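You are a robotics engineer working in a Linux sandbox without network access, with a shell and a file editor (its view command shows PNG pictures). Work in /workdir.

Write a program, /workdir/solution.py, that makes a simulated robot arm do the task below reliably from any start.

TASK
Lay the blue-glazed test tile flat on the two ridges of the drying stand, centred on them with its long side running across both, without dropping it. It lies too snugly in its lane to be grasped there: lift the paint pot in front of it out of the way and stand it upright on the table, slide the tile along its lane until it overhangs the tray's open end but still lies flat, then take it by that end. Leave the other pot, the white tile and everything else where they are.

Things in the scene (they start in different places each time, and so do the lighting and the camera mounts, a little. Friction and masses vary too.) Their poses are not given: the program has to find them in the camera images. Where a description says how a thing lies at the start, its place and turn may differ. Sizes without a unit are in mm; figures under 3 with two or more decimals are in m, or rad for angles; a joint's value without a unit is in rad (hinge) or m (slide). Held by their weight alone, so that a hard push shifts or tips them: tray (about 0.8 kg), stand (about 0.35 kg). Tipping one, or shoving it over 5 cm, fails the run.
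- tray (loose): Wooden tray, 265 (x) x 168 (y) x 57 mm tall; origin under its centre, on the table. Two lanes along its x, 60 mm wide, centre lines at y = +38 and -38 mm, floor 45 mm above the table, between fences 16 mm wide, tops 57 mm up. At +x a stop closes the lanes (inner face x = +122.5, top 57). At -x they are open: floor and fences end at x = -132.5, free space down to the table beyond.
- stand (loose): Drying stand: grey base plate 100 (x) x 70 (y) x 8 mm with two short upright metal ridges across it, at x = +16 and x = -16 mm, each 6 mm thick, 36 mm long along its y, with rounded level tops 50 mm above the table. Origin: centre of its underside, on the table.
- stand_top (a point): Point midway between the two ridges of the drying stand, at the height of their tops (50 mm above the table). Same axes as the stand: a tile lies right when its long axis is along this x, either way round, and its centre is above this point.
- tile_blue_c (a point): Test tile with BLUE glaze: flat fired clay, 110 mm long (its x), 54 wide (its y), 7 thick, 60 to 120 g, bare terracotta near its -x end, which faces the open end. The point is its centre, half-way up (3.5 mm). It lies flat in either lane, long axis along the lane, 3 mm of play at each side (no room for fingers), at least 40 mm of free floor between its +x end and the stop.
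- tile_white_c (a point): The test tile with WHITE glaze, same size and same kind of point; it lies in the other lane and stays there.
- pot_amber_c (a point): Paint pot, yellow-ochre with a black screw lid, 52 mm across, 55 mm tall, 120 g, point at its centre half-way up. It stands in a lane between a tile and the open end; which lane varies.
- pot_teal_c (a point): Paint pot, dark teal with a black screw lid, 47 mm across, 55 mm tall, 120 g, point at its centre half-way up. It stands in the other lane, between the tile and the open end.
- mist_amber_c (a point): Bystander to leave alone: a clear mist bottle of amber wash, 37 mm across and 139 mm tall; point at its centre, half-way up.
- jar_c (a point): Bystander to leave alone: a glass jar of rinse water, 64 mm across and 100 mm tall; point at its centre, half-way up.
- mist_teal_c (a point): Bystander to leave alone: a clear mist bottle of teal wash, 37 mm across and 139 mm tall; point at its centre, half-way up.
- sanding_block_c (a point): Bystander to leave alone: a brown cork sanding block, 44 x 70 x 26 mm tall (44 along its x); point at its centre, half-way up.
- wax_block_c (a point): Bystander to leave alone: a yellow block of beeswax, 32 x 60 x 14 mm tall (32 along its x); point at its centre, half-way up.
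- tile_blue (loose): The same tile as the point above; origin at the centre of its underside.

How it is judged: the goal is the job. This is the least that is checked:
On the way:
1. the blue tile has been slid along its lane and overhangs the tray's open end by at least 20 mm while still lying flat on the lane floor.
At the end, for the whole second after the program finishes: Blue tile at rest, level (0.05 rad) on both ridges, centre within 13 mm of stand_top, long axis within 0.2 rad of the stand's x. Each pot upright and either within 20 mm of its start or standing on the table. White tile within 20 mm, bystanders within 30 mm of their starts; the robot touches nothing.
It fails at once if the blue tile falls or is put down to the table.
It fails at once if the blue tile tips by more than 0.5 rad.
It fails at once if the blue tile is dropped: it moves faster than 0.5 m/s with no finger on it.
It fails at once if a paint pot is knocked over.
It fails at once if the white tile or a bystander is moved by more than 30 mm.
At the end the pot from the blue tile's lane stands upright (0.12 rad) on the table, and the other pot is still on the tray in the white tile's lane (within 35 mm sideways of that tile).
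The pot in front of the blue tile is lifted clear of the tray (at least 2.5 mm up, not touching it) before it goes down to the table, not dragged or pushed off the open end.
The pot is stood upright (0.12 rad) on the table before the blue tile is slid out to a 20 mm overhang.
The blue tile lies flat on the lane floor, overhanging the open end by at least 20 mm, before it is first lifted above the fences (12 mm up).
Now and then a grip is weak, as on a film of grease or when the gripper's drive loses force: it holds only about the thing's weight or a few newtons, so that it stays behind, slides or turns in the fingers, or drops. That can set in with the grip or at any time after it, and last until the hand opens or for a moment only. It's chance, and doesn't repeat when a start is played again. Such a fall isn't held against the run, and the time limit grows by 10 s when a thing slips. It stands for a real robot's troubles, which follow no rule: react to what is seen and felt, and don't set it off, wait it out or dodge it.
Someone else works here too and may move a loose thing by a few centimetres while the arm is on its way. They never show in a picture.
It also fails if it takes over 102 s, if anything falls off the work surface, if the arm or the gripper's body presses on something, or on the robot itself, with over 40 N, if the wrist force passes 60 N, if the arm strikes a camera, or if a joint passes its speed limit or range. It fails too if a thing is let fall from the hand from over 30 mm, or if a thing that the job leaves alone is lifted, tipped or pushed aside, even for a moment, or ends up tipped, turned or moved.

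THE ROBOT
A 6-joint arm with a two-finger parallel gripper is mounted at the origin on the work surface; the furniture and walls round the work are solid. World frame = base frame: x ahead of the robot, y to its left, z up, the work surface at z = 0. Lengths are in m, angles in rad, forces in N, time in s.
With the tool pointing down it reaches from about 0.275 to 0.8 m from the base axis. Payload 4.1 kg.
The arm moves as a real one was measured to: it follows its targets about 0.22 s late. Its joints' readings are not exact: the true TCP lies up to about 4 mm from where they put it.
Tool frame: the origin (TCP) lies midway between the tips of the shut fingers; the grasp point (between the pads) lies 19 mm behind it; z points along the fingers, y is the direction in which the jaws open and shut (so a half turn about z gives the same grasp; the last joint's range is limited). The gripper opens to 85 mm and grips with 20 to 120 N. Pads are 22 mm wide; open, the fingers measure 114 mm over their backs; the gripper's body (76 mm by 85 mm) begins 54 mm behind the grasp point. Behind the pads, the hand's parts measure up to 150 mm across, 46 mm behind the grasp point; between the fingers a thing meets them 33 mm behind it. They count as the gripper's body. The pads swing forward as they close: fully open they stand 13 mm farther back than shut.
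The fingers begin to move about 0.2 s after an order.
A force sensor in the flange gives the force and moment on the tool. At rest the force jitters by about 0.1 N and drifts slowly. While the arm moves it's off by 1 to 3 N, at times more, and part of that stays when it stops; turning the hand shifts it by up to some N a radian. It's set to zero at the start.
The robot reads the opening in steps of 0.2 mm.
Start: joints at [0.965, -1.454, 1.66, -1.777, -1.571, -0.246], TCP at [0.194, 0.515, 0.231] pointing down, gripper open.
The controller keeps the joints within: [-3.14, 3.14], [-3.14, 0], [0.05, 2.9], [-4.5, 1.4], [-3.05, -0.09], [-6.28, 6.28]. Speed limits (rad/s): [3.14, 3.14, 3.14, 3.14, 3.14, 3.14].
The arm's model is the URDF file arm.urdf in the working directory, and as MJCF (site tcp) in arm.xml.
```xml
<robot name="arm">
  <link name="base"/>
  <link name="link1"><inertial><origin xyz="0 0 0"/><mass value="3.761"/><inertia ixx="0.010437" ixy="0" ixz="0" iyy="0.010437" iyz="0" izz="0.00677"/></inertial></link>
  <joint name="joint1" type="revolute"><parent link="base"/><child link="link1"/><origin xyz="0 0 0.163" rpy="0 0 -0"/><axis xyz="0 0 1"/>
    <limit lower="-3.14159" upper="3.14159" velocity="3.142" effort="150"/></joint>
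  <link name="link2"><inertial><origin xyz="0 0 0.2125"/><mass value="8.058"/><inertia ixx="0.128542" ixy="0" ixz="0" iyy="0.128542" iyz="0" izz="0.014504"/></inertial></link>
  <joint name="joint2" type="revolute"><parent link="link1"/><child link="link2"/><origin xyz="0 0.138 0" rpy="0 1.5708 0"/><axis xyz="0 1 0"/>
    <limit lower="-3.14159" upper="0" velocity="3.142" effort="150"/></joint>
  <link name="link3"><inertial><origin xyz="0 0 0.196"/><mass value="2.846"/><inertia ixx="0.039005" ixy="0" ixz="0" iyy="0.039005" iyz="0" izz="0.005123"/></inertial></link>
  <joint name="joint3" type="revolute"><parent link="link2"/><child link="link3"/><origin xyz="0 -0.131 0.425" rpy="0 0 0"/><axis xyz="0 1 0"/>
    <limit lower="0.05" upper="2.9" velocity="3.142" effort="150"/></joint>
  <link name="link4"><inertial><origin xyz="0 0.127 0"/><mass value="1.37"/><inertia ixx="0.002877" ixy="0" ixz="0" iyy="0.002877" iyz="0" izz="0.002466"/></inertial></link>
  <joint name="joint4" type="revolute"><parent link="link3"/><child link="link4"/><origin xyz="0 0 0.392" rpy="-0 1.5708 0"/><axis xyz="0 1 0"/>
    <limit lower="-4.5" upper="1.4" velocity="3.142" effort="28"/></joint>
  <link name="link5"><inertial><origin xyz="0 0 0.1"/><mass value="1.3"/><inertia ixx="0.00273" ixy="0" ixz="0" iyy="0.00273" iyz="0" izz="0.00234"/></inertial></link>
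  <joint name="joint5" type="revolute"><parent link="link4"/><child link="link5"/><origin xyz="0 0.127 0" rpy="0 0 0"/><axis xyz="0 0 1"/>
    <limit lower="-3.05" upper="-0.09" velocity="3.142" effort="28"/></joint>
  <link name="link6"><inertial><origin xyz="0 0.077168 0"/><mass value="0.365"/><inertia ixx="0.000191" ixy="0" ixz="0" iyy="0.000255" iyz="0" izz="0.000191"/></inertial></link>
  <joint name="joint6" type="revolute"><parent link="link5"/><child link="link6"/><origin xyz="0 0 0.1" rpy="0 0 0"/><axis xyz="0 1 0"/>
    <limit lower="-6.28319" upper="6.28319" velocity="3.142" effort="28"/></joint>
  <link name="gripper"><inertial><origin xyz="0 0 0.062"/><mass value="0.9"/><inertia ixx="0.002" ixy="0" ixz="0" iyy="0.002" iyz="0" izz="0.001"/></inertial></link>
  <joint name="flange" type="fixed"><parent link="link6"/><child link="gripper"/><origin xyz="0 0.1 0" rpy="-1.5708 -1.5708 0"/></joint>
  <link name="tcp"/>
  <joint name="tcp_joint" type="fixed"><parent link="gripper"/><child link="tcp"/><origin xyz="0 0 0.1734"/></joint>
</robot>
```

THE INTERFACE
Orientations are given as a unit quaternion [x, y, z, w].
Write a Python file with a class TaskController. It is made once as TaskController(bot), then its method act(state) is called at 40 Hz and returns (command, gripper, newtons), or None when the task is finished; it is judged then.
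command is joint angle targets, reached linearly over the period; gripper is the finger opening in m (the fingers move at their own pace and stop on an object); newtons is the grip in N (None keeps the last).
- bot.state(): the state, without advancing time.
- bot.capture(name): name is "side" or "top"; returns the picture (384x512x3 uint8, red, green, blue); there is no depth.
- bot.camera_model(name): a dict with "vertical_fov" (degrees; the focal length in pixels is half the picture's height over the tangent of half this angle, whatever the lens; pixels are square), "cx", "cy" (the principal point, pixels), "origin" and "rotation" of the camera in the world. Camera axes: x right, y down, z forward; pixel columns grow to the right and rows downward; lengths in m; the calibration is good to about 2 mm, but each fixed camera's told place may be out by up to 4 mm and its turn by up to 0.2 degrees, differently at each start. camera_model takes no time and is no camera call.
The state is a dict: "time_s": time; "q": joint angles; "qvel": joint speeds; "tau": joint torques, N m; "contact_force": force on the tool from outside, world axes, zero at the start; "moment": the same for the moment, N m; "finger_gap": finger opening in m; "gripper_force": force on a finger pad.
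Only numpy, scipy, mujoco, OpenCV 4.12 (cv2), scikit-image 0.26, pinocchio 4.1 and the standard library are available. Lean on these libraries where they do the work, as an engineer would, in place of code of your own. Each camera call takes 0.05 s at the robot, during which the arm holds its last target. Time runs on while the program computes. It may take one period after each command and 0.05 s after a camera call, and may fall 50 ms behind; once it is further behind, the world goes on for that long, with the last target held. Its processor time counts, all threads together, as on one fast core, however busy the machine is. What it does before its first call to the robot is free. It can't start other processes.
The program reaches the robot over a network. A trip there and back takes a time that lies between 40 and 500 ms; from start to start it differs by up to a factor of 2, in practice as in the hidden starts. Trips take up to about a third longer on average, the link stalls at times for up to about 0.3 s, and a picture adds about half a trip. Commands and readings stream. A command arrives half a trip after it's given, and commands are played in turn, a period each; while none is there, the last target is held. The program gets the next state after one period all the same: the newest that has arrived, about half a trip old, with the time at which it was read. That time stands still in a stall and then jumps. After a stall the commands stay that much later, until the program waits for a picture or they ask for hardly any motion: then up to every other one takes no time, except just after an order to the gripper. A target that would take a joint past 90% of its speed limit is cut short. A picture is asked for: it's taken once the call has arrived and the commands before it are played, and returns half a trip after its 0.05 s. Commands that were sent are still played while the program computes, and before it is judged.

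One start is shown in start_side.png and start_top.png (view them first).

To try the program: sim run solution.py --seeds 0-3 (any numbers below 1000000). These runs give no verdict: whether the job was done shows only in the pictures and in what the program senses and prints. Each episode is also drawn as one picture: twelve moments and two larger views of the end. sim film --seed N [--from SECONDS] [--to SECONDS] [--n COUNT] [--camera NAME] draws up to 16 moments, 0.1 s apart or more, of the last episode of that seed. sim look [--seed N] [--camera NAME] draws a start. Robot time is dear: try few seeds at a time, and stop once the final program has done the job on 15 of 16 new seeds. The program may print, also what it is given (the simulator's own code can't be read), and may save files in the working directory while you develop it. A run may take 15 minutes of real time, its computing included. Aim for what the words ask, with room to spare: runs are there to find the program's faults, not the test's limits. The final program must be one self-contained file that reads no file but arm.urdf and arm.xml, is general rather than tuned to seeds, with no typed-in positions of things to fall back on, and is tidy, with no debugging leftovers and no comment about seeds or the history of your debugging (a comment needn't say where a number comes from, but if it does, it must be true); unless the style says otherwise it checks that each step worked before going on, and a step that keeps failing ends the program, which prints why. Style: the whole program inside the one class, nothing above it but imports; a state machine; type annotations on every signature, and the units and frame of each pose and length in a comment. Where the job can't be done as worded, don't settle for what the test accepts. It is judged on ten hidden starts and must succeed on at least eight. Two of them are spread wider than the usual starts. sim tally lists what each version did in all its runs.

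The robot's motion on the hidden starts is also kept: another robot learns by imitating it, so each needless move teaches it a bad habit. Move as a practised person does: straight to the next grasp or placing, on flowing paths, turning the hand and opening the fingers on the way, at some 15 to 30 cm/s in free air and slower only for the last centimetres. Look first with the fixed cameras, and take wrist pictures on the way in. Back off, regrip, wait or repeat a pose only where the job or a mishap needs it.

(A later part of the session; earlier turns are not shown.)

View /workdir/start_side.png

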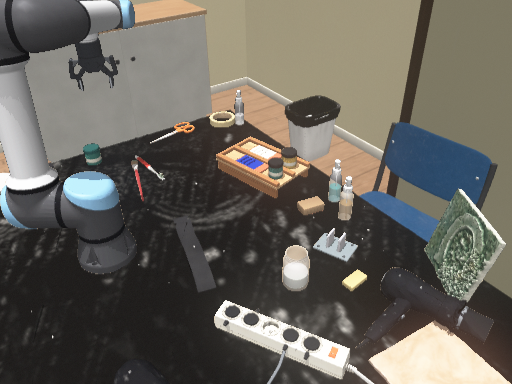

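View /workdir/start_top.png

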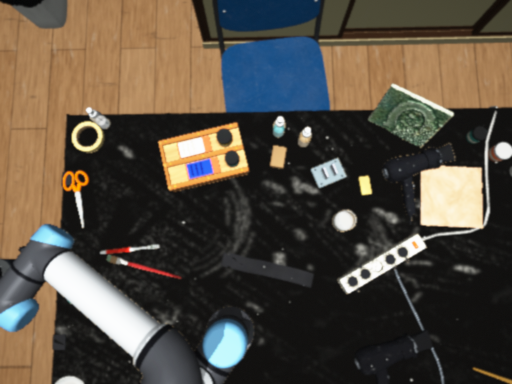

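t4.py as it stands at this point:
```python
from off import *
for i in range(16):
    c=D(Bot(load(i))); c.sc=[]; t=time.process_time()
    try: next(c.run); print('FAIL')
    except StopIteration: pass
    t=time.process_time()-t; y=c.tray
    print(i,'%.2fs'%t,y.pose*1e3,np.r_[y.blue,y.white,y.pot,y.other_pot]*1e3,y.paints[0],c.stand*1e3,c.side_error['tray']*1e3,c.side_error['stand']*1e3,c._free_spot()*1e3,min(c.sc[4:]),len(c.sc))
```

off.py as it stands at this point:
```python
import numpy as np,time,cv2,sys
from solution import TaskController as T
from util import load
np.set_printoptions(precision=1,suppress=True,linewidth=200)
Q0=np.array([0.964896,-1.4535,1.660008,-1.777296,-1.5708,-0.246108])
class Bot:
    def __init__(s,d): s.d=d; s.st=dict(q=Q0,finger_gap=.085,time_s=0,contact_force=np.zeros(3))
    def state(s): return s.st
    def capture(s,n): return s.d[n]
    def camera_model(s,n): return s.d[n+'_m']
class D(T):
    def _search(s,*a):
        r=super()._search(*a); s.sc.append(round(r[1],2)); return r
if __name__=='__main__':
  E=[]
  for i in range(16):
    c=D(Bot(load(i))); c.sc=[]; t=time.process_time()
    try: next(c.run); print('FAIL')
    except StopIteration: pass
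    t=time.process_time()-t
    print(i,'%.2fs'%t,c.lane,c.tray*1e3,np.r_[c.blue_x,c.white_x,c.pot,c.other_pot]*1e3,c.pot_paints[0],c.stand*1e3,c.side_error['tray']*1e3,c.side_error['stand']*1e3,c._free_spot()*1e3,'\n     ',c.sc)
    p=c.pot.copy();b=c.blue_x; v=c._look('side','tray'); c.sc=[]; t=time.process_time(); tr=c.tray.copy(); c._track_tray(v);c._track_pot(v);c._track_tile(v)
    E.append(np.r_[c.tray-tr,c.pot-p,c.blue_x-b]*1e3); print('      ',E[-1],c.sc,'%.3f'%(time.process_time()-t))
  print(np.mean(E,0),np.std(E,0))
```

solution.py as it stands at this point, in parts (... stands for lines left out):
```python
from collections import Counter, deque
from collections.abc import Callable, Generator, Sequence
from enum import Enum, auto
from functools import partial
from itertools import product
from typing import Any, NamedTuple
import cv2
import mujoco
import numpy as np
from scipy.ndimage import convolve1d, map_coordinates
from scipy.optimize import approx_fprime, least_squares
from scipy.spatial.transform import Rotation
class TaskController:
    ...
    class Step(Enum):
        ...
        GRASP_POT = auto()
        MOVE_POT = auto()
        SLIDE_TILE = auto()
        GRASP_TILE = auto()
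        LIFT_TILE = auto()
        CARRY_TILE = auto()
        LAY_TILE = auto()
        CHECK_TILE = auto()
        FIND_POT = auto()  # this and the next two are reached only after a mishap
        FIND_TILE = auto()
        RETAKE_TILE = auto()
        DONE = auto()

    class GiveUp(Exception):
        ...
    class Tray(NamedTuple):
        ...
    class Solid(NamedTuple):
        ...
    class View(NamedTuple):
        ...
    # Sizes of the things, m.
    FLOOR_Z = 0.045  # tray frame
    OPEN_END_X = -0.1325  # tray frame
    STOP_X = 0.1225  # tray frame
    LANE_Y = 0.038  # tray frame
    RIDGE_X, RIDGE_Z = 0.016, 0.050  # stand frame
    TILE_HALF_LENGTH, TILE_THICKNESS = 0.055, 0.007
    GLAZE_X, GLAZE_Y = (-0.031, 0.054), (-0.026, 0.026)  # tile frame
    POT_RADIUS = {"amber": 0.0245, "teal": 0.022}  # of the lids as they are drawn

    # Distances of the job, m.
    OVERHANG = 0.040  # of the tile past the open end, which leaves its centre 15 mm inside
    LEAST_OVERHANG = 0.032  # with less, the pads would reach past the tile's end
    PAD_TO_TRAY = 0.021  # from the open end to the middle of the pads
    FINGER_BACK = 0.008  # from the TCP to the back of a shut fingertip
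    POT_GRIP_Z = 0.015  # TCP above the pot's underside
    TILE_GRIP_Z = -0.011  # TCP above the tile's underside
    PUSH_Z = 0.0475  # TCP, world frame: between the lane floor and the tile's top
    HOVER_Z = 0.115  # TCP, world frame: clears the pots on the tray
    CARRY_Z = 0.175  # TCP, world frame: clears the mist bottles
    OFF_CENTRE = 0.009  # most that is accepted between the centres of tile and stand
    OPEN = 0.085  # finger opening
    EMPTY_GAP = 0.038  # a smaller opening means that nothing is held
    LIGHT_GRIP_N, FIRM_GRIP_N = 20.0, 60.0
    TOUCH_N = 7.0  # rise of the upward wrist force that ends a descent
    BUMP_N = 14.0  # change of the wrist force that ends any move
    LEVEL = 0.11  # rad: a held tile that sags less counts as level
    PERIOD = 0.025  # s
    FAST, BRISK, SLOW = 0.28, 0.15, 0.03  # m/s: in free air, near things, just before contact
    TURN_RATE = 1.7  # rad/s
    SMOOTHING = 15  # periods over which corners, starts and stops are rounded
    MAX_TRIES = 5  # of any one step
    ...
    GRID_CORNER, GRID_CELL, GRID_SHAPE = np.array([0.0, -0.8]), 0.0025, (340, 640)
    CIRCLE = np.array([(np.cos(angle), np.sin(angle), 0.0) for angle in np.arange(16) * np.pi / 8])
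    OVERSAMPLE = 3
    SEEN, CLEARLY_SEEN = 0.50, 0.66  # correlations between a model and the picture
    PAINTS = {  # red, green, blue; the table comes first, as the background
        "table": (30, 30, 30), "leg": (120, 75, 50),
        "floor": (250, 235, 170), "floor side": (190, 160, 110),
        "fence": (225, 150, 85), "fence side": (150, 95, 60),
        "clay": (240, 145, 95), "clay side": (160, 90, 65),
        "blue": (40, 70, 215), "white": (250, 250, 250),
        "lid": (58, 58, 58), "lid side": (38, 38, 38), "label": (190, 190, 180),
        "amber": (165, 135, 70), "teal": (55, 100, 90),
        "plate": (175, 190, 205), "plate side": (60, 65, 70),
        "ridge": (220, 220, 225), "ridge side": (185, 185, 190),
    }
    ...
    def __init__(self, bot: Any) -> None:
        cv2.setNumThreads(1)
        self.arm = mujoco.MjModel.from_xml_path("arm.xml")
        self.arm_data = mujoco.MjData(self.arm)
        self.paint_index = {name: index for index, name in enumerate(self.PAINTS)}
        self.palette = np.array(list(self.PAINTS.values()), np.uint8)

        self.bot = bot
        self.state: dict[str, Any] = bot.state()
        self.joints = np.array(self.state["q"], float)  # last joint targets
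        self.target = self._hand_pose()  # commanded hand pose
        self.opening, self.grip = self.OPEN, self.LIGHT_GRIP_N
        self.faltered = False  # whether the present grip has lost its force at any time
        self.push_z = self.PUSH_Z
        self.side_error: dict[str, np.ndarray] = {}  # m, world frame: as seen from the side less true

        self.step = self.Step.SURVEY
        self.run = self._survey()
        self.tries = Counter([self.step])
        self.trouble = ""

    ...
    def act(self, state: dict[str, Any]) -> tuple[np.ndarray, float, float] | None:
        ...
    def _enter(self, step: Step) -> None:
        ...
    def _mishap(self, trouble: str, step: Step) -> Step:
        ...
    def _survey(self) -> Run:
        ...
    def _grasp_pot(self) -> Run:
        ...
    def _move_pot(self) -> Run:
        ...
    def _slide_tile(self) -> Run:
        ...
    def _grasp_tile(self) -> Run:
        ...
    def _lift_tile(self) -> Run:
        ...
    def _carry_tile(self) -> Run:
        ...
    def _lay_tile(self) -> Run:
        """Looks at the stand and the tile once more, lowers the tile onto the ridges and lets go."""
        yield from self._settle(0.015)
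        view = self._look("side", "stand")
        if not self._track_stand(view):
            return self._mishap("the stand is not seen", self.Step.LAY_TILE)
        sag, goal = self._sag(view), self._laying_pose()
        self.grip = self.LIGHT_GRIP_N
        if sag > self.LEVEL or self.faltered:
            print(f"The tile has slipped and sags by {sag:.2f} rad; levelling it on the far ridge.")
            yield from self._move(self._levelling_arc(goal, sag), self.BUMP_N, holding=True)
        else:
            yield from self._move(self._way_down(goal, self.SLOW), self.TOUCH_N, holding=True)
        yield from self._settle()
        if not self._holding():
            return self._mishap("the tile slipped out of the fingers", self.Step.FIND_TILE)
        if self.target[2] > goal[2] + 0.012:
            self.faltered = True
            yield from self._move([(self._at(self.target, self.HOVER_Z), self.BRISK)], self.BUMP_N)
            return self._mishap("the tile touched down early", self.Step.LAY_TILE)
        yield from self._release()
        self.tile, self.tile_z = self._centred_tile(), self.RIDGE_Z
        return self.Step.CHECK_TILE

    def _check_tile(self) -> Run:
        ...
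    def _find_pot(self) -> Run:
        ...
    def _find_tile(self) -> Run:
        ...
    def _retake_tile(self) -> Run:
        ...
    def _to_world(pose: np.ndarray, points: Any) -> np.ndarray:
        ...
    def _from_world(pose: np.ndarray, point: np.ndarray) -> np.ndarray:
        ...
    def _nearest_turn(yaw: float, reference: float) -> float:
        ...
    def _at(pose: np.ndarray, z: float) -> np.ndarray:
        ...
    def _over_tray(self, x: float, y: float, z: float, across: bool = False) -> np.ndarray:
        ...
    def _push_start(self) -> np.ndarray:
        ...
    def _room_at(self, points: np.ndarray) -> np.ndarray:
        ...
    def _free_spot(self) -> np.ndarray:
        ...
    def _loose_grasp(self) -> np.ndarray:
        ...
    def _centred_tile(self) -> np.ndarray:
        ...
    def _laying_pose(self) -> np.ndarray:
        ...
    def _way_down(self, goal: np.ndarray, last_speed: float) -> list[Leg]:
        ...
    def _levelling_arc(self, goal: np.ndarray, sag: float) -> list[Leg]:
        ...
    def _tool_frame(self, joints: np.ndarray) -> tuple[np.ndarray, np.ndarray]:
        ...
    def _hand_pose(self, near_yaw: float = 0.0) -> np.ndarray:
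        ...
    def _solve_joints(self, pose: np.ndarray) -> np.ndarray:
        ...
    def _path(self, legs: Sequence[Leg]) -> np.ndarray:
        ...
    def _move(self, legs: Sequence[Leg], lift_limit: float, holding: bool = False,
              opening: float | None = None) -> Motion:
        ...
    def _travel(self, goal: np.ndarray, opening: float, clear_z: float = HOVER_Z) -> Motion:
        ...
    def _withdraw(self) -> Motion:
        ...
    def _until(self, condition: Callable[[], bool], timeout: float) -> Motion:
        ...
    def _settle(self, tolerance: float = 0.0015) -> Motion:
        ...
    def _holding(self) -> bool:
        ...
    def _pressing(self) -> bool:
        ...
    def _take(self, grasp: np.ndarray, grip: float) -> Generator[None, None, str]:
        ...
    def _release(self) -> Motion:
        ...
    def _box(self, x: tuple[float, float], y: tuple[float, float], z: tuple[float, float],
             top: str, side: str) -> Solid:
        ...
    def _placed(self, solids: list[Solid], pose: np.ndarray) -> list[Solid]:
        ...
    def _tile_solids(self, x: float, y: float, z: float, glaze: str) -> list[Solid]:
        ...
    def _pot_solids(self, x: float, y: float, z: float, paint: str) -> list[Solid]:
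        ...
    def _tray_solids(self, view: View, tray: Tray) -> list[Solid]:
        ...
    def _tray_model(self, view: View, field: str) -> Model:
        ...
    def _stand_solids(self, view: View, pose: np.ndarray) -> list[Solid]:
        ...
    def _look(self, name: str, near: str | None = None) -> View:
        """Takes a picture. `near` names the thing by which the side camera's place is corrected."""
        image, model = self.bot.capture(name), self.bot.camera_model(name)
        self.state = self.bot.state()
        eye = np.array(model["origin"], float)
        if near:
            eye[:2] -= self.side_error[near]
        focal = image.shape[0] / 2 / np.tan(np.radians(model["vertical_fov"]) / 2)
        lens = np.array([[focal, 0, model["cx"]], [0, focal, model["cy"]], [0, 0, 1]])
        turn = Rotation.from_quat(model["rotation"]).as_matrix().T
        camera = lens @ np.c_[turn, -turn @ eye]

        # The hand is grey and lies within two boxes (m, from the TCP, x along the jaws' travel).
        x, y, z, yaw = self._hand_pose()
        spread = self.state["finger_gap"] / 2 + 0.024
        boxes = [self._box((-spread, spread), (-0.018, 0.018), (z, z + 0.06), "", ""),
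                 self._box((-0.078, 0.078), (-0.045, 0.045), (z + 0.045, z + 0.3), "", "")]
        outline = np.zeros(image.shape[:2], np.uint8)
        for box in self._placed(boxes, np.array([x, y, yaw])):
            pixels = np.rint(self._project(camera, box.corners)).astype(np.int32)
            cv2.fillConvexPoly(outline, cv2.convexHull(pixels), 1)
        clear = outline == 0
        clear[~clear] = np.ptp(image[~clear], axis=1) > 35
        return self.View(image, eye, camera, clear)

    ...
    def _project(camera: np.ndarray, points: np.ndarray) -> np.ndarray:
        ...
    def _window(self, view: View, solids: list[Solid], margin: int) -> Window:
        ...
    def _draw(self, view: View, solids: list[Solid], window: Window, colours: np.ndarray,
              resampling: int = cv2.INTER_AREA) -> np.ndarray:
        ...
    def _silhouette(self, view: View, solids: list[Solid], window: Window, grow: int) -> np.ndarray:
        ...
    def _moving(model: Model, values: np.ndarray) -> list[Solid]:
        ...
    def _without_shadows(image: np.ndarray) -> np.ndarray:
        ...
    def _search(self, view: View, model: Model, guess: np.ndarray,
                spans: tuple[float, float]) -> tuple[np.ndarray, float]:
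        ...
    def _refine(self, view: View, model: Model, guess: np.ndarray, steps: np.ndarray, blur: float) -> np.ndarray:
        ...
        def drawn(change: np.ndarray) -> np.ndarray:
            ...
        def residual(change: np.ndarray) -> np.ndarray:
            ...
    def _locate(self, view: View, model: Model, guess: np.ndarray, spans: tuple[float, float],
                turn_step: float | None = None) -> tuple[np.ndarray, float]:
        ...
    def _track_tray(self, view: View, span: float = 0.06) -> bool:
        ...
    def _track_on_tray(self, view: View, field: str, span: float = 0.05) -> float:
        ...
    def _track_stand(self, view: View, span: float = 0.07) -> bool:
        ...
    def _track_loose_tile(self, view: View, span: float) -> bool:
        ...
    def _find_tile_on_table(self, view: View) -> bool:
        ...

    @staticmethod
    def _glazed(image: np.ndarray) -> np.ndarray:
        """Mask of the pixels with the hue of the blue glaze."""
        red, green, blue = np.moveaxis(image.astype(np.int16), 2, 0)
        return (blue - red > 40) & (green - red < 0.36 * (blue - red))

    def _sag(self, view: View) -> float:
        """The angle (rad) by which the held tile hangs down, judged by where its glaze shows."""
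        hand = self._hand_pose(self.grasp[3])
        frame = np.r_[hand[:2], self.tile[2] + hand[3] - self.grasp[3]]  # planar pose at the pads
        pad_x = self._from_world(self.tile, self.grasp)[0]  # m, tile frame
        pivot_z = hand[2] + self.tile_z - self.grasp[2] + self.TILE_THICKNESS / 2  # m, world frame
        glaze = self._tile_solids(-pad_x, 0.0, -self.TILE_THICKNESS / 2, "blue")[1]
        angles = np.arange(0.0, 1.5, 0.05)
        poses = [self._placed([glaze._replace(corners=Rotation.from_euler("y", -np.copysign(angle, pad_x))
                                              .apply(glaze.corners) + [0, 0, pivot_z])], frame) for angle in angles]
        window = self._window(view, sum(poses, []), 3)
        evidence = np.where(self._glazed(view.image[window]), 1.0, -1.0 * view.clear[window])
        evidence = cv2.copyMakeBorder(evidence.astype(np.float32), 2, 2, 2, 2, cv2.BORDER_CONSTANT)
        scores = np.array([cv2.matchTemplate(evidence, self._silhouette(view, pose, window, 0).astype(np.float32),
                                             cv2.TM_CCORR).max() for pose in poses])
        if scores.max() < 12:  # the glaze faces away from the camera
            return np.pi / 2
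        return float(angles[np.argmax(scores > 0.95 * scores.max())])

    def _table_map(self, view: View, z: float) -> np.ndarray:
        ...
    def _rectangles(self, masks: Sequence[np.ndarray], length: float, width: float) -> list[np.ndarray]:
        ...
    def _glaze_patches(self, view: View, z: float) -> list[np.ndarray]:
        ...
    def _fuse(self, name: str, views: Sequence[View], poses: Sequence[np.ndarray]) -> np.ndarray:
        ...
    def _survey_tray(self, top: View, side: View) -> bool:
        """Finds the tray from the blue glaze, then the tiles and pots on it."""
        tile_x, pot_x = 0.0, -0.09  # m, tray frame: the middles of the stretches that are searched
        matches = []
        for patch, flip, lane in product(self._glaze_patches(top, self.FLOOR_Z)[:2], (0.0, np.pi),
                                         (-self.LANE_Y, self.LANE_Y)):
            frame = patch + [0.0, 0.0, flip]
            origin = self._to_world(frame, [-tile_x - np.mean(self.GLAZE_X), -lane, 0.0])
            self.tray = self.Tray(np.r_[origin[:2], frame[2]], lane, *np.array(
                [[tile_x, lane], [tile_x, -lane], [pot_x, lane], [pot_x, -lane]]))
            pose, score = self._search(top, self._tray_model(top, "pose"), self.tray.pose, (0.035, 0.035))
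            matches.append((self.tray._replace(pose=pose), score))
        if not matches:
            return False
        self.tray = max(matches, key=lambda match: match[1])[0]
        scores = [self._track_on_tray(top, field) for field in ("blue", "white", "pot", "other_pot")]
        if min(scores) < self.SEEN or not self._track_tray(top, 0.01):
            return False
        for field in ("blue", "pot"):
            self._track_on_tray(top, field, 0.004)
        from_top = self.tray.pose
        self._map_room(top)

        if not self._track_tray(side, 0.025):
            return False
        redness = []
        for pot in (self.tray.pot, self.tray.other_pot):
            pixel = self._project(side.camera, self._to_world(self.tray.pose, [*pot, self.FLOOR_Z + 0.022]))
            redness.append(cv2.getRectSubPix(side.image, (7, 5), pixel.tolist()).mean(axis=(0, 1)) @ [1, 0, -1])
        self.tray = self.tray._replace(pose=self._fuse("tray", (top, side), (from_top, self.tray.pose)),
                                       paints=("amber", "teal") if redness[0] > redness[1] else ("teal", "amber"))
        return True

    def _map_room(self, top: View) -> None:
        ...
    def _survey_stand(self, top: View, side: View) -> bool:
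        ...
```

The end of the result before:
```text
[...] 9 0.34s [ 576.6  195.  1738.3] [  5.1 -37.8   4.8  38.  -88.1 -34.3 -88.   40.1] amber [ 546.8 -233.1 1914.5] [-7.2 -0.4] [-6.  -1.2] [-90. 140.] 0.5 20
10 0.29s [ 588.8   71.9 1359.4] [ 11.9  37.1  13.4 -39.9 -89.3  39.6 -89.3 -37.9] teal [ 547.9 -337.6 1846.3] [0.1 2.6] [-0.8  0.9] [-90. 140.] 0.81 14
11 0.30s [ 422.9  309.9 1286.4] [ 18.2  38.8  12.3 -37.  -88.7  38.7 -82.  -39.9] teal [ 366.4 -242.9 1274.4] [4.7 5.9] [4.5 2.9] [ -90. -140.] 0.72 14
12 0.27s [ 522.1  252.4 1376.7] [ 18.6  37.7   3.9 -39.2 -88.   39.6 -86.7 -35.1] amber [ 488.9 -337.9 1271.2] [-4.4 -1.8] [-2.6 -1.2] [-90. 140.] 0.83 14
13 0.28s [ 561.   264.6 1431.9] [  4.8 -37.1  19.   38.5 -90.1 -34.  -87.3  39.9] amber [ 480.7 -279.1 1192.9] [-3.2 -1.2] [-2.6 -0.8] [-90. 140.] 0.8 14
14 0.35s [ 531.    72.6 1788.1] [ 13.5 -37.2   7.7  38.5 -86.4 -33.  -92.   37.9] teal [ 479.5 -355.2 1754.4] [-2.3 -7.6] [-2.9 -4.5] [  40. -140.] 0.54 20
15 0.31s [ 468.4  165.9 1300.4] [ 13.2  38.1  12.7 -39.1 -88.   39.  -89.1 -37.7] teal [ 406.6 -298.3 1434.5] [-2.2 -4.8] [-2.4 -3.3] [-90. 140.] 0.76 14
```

```bash
cd /workdir; python - <<'E'
s=open('solution.py').read()
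a='''        scores = [self._track_on_tray(top, field) for field in ("blue", "white", "pot", "other_pot")]
        if min(scores) < self.SEEN or not self._track_tray(top, 0.01):
            return False
        for field in ("blue", "pot"):
            self._track_on_tray(top, field, 0.004)
'''
b='''        for span in (0.05, 0.004):  # m: the tray and the things on it, each fitted with the other in place
            seen = self._track_tray(top, 0.004)
            scores = [self._track_on_tray(top, field, span) for field in ("blue", "white", "pot", "other_pot")]
        if not seen or min(scores) < self.SEEN:
            return False
'''
assert a in s; open('solution.py','w').write(s.replace(a,b))
E
OMP_NUM_THREADS=1 python t4.py
cat > t5.py <<'E'
from off import *
import pickle
for seed in (8,9,10,11):
    log,looks=pickle.load(open(f'logs1/s{seed}.pkl','rb'))
    for l in looks[2:]:
        b=Bot({'side':l['image'],'side_m':l['model']}); c=D(b); c.sc=[]; V=l['vars']; b.st=V['state']
        c.side_error=V['side_error']; c.stand=V['stand']; c.grasp=V['grasp']; c.tile=V['tile'][[0,1,3]]; c.tile_z=.045
        v=c._look('side',l['near'])
        if l['step'] in('LIFT_TILE','LAY_TILE'): t=time.process_time(); print(seed,l['step'],c._sag(v),'%.3f'%(time.process_time()-t))
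        if l['step']=='CHECK_TILE':
            c.tile,c.tile_z=c._centred_tile(),.05; print(c._track_loose_tile(v,.03),c.sc,(c.tile-c._centred_tile())*1e3)
E
OMP_NUM_THREADS=1 python t5.py
```

```text
0 0.37s [ 440.   248.1 1276.5] [ 13.8  38.1  18.3 -37.  -85.8  37.2 -90.2 -39.1] teal [ 460.5 -162.7 1761.4] [-5.1 -3.1] [-4.9 -2.5] [ -90. -140.] 0.74 17
1 0.39s [ 456.7  137.3 1841.9] [  9.1 -37.4  13.5  38.9 -82.8 -36.5 -89.5  39.5] amber [ 432.9 -436.3 1508.2] [ 1.1 -7.6] [ 0.1 -4.6] [ -80. -140.] 0.84 17
2 0.37s [ 422.9   63.6 1325.5] [ 10.4 -37.5   8.   39.3 -89.5 -37.4 -83.   38.6] amber [ 437.5 -360.3 1211.3] [-0.4  3.9] [-0.6  1.6] [ -90. -140.] 0.83 17
3 0.34s [ 589.   135.1 1616.1] [ 17.   38.2  12.2 -37.6 -89.1  38.1 -90.8 -36.3] amber [ 552.8 -399.  1310.7] [-1.  -2.9] [-0.4  0.1] [-90. 140.] 0.79 17
4 0.37s [ 444.2  291.2 1318.2] [ 10.3 -37.7  18.7  38.  -85.6 -35.2 -82.5  39.3] amber [ 416.2 -349.2 1307.6] [ 0.2 -1.4] [ 0.4 -2.7] [ -90. -140.] 0.82 17
5 0.35s [ 485.4  279.9 1439.2] [  5.4  38.5  11.7 -37.3 -90.2  39.9 -84.4 -38.3] teal [ 389.9 -347.1 1210.3] [1.2 5.6] [ 0.1 -0. ] [-90. 140.] 0.78 17
6 0.36s [ 510.3  235.5 1501.5] [ 16.4  39.    4.2 -37.7 -91.9  41.  -85.4 -36.3] amber [ 540.9 -326.3 1432.8] [3.5 4.7] [1.6 2.4] [-90. 140.] 0.8 17
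7 0.37s [ 561.9  126.5 1405.9] [ 17.4  40.4   9.  -36.9 -83.2  42.5 -89.9 -37.2] teal [ 511.7 -237.9 1843.7] [-3.5 -1.3] [-3.4 -0.6] [-80. 140.] 0.75 17
8 0.36s [ 508.5  183.2 1745.2] [  6.6 -37.8   6.9  38.7 -83.7 -33.4 -88.9  39.7] teal [ 540.2 -309.1 1462.9] [-1.1 -6.5] [-0.2 -3.1] [ -80. -140.] 0.77 17
9 0.41s [ 576.7  195.2 1738.2] [  5.1 -37.7   5.2  38.3 -88.9 -34.4 -88.   41.4] amber [ 546.8 -233.1 1914.5] [-7.1 -0.4] [-6.  -1.2] [-90. 140.] 0.49 23
10 0.37s [ 589.3   71.9 1356.8] [ 11.7  38.2  14.1 -37.7 -89.7  40.9 -89.2 -37.6] teal [ 547.9 -337.6 1846.3] [-0.1  2.5] [-0.8  0.9] [-90. 140.] 0.8 17
11 0.40s [ 422.7  310.  1288.1] [ 17.7  38.3  13.7 -37.7 -89.3  38.7 -81.  -38.9] teal [ 366.4 -242.9 1274.4] [4.8 6. ] [4.5 2.9] [ -90. -140.] 0.72 17
12 0.37s [ 522.8  253.  1378.7] [ 17.4  38.2   4.3 -37.9 -88.4  40.7 -85.2 -34.6] amber [ 488.9 -337.9 1271.2] [-4.7 -2.1] [-2.6 -1.2] [-90. 140.] 0.82 17
13 0.37s [ 560.7  264.8 1428.8] [  4.5 -37.7  18.9  38.7 -89.9 -34.9 -86.8  38.6] amber [ 480.7 -279.1 1192.9] [-3.2 -1.4] [-2.6 -0.8] [-90. 140.] 0.8 17
14 0.44s [ 531.1   71.7 1789.4] [ 14.7 -37.3  11.4  38.5 -85.5 -33.  -89.5  37.8] teal [ 479.5 -355.2 1754.4] [-2.4 -7.2] [-2.9 -4.5] [  40. -140.] 0.54 23
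15 0.35s [ 468.8  166.2 1301.8] [ 11.9  38.1  13.2 -37.9 -88.5  39.6 -87.5 -34.6] teal [ 406.6 -298.3 1434.5] [-2.5 -5.1] [-2.4 -3.3] [-90. 140.] 0.77 17
8 LIFT_TILE 0.05 0.010
8 LAY_TILE 0.05 0.010
True [0.84] [  0.3   0.9 -48.7]
9 LIFT_TILE 0.05 0.009
9 LAY_TILE 0.0 0.010
True [0.84] [ -1.7   6.2 -17. ]
10 LIFT_TILE 0.05 0.009
10 LAY_TILE 0.15000000000000002 0.011
True [0.85] [ -0.7   2.6 -20.4]
11 LIFT_TILE 0.0 0.009
11 LAY_TILE 0.0 0.010
True [0.81] [  0.7   6.  -72.9]
```

```bash
cd /workdir; cat > t6.py <<'E'
from off import *
import pickle
rng=np.random.default_rng(0); vis=[]
for seed in (8,9,10,11):
    log,looks=pickle.load(open(f'logs1/s{seed}.pkl','rb'))
    for l in looks[2:]:
        b=Bot({'side':l['image'],'side_m':l['model']}); c=D(b); c.sc=[]; V=l['vars']; b.st=V['state']
        c.side_error=V['side_error']; c.stand=V['stand']; c.grasp=V['grasp']; c.tile=V['tile'][[0,1,3]]; c.tile_z=.045
        v=c._look('side',l['near']); R=[]; t=time.process_time()
        tray=T.Tray(V['tray'],V['lane'],np.array([V['blue_x'],V['lane']]),np.array([V['white_x'],-V['lane']]),V['pot'] if V['pot_in_lane'] else None,V['other_pot'],V['pot_paints'])
        for k in range(8):
            d=rng.uniform(-1,1,3)
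            if l['step']=='CHECK_TILE':
                c.tile_z=.05; g=c._centred_tile(); c.tile=g+d*[.008,.008,.08]; c._track_loose_tile(v,.03); R.append(c.tile-g)
            elif l['step']=='LAY_TILE':
                c.stand=V['stand']+d*[.04,.04,.4]; c._track_stand(v); R.append(c.stand-V['stand'])
            elif l['step']!='LIFT_TILE':
                c.tray=tray._replace(pose=tray.pose+d*[.04,.04,.25]); c._track_tray(v); R.append(c.tray.pose-tray.pose)
        if R: print(seed,l['step'],np.mean(R,0)*1e3,np.std(R,0)*1e3,'%.3f'%((time.process_time()-t)/8))
        if l['step']=='CHECK_TILE':
            so=c._stand_solids(v,c.stand)+c._placed(c._tile_solids(0,0,.05,'blue'),c.tile); w=c._window(v,so,4)
            vis.append(np.vstack([cv2.resize(x,(480,480),interpolation=cv2.INTER_NEAREST) for x in (v.image[w],c._draw(v,so,w,c.palette))]))
cv2.imwrite('a.png',np.hstack(vis)[...,::-1])
E
OMP_NUM_THREADS=1 python t6.py
```

View /workdir/a.png

```text
8 GRASP_POT [0.2 0.1 6.4] [0.2 0.3 2.2] 0.130
8 SLIDE_TILE [-0.4  0.1  0.6] [0.2 0.3 3.9] 0.115
8 GRASP_TILE [ 0.5 -0.   2.8] [0.2 0.4 3.3] 0.112
8 LAY_TILE [-0.6 -0.3 -8.4] [ 0.3  0.4 12.4] 0.075
8 CHECK_TILE [  0.3   1.1 -54.1] [0.2 0.4 7.6] 0.016
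9 GRASP_POT [ 0.3  0.3 12.7] [0.2 0.2 4.8] 0.113
9 SLIDE_TILE [-0.5  0.3  1.9] [0.1 0.4 1.9] 0.105
9 GRASP_TILE [0.4 0.8 9.8] [0.2 0.4 4.3] 0.107
9 LAY_TILE [-1.1 -0.4  1.1] [0.3 0.2 6.3] 0.073
9 CHECK_TILE [ -1.4   5.7 -20. ] [ 0.3  0.4 12.3] 0.015
10 GRASP_POT [-0.5 -0.9 -0.3] [0.3 1.  7. ] 0.112
10 SLIDE_TILE [-0.4  0.5  0.3] [0.4 0.3 3.8] 0.106
10 GRASP_TILE [-1.1  1.9  3.4] [1.1 1.2 8.6] 0.111
10 LAY_TILE [-0.5  0.   7.4] [ 0.8  0.7 11.2] 0.080
10 CHECK_TILE [ -0.8   2.7 -16.2] [0.1 0.2 6.4] 0.018
11 GRASP_POT [0.1 0.7 1.3] [0.1 0.4 2.6] 0.093
11 SLIDE_TILE [-0.3  0.5  4.4] [0.3 0.4 5.5] 0.098
11 GRASP_TILE [-0.4 -1.5 -3.6] [0.7 1.  5. ] 0.091
11 LAY_TILE [-0.5 -0.7 -6.2] [0.2 0.2 4.4] 0.078
11 CHECK_TILE [  0.8   6.  -74.2] [0.1 0.  2.6] 0.016
```

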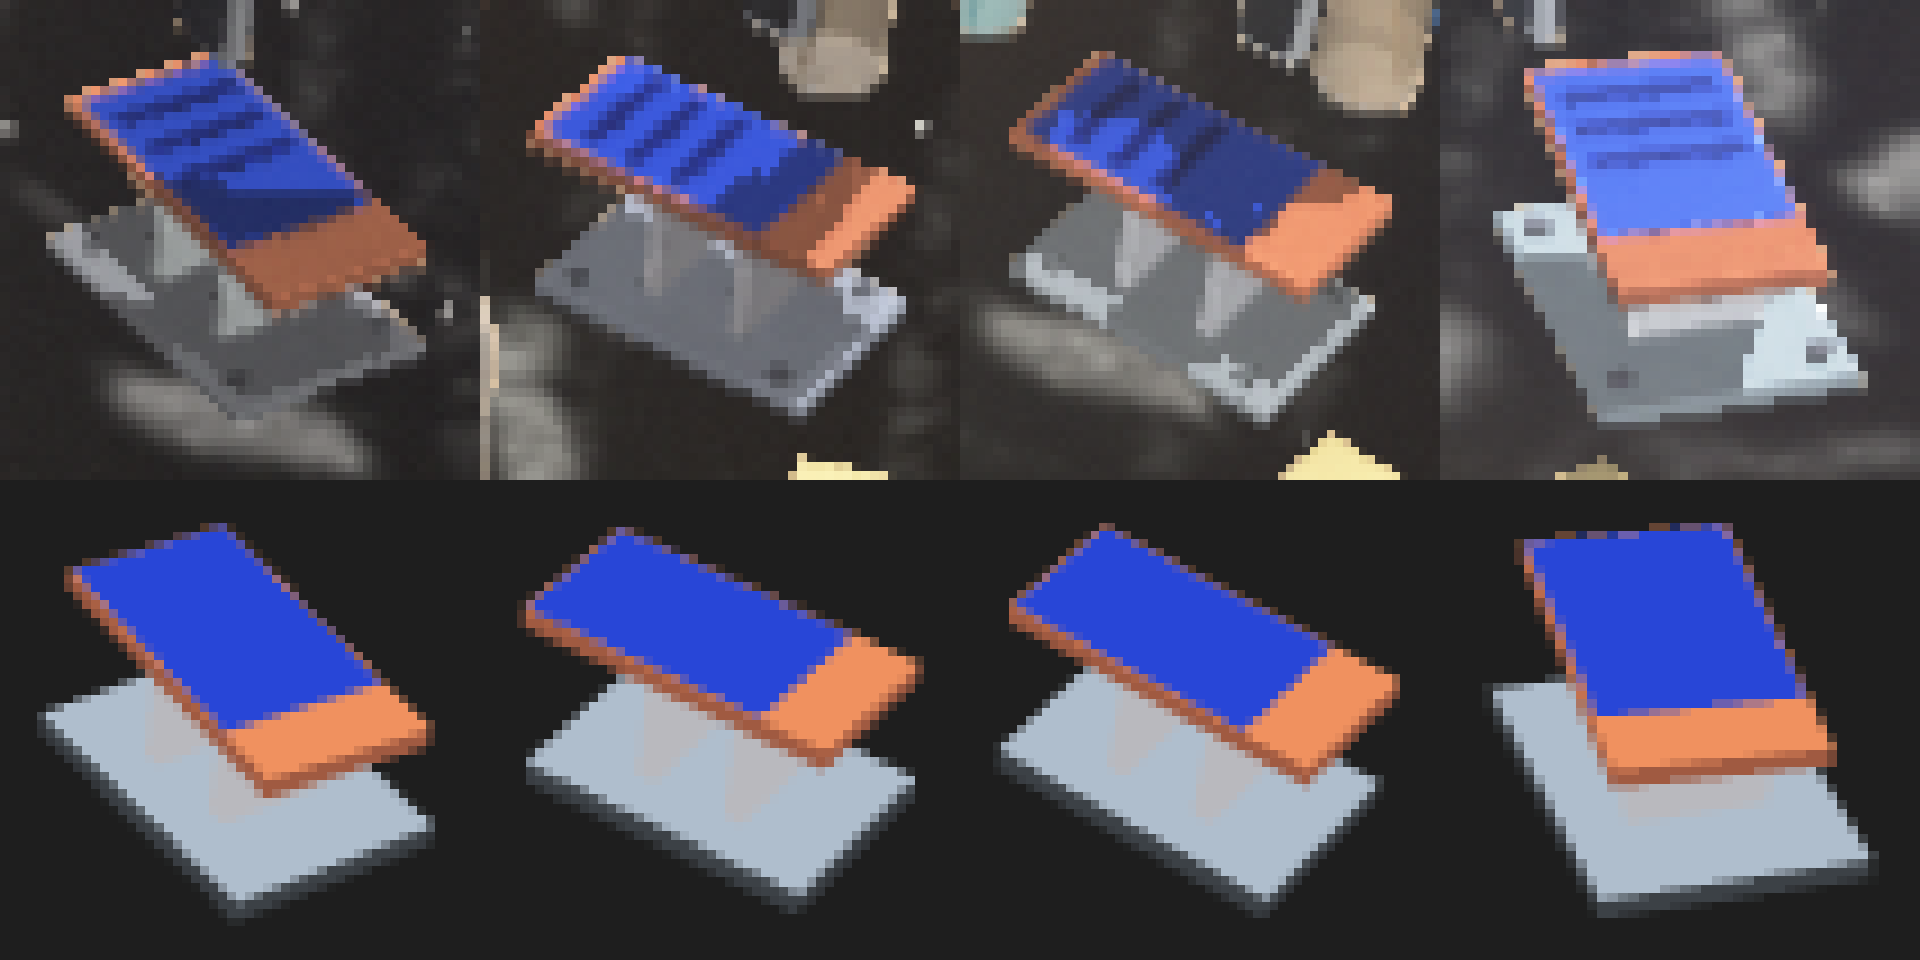

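```bash
cd /workdir; python - <<'E'
s=open('solution.py').read()
def rep(a,b):
    global s
    assert s.count(a)==1,a
    s=s.replace(a,b)
rep('(-0.031, 0.054), (-0.026, 0.026)','(-0.030, 0.052), (-0.0255, 0.0255)')
rep('''    def _sag(self, view: View) -> float:
''','''    def _follow_hand(self) -> None:
        """Moves the held tile's pose along with the hand, to where the hand now is."""
        hand = self._hand_pose(self.grasp[3])
        offset = self._from_world(self.grasp[[0, 1, 3]], self.tile)
        centre = self._to_world(hand[[0, 1, 3]], [*offset, 0.0])
        self.tile = np.r_[centre[:2], self.tile[2] + hand[3] - self.grasp[3]]
        self.tile_z += hand[2] - self.grasp[2]
        self.grasp = hand

    def _track_held_tile(self, view: View) -> None:
        """Corrects the pose of the level tile in the hand, which cancels the errors of arm and camera."""
        model, pose = partial(self._placed, self._tile_solids(0.0, 0.0, self.tile_z, "blue")), self.tile
        for blur in (1.5, 1.1, 0.7):
            pose = self._refine(view, model, pose, np.array([0.0015, 0.0015, 0.03]), blur)
        if np.all(np.abs(pose - self.tile) < [0.012, 0.012, 0.15]):
            self.tile = pose

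    def _sag(self, view: View) -> float:
''')
open('solution.py','w').write(s)
s=open('t5.py').read()
s=s.replace("        if l['step']=='CHECK","""        if l['step']=='LAY_TILE': c._follow_hand(); p=c.tile.copy(); c._track_held_tile(v); print('   held',(c.tile-p)*1e3)
        if l['step']=='CHECK""")
open('t5.py','w').write(s)
E
OMP_NUM_THREADS=1 python t5.py
```

```text
8 LIFT_TILE 0.05 0.010
8 LAY_TILE 0.0 0.011
   held [  0.5   0.9 -33.4]
True [0.88] [ -0.    0.3 -33.4]
9 LIFT_TILE 0.05 0.009
9 LAY_TILE 0.0 0.010
   held [ 1.8  4.5 16.1]
True [0.86] [-0.9  5.  -9.2]
10 LIFT_TILE 0.05 0.010
10 LAY_TILE 0.15000000000000002 0.011
   held [0. 0. 0.]
True [0.88] [ -1.1   2.3 -15.9]
11 LIFT_TILE 0.0 0.008
11 LAY_TILE 0.0 0.010
   held [ -1.    4.2 -72.3]
True [0.84] [  0.3   5.3 -73.2]
```

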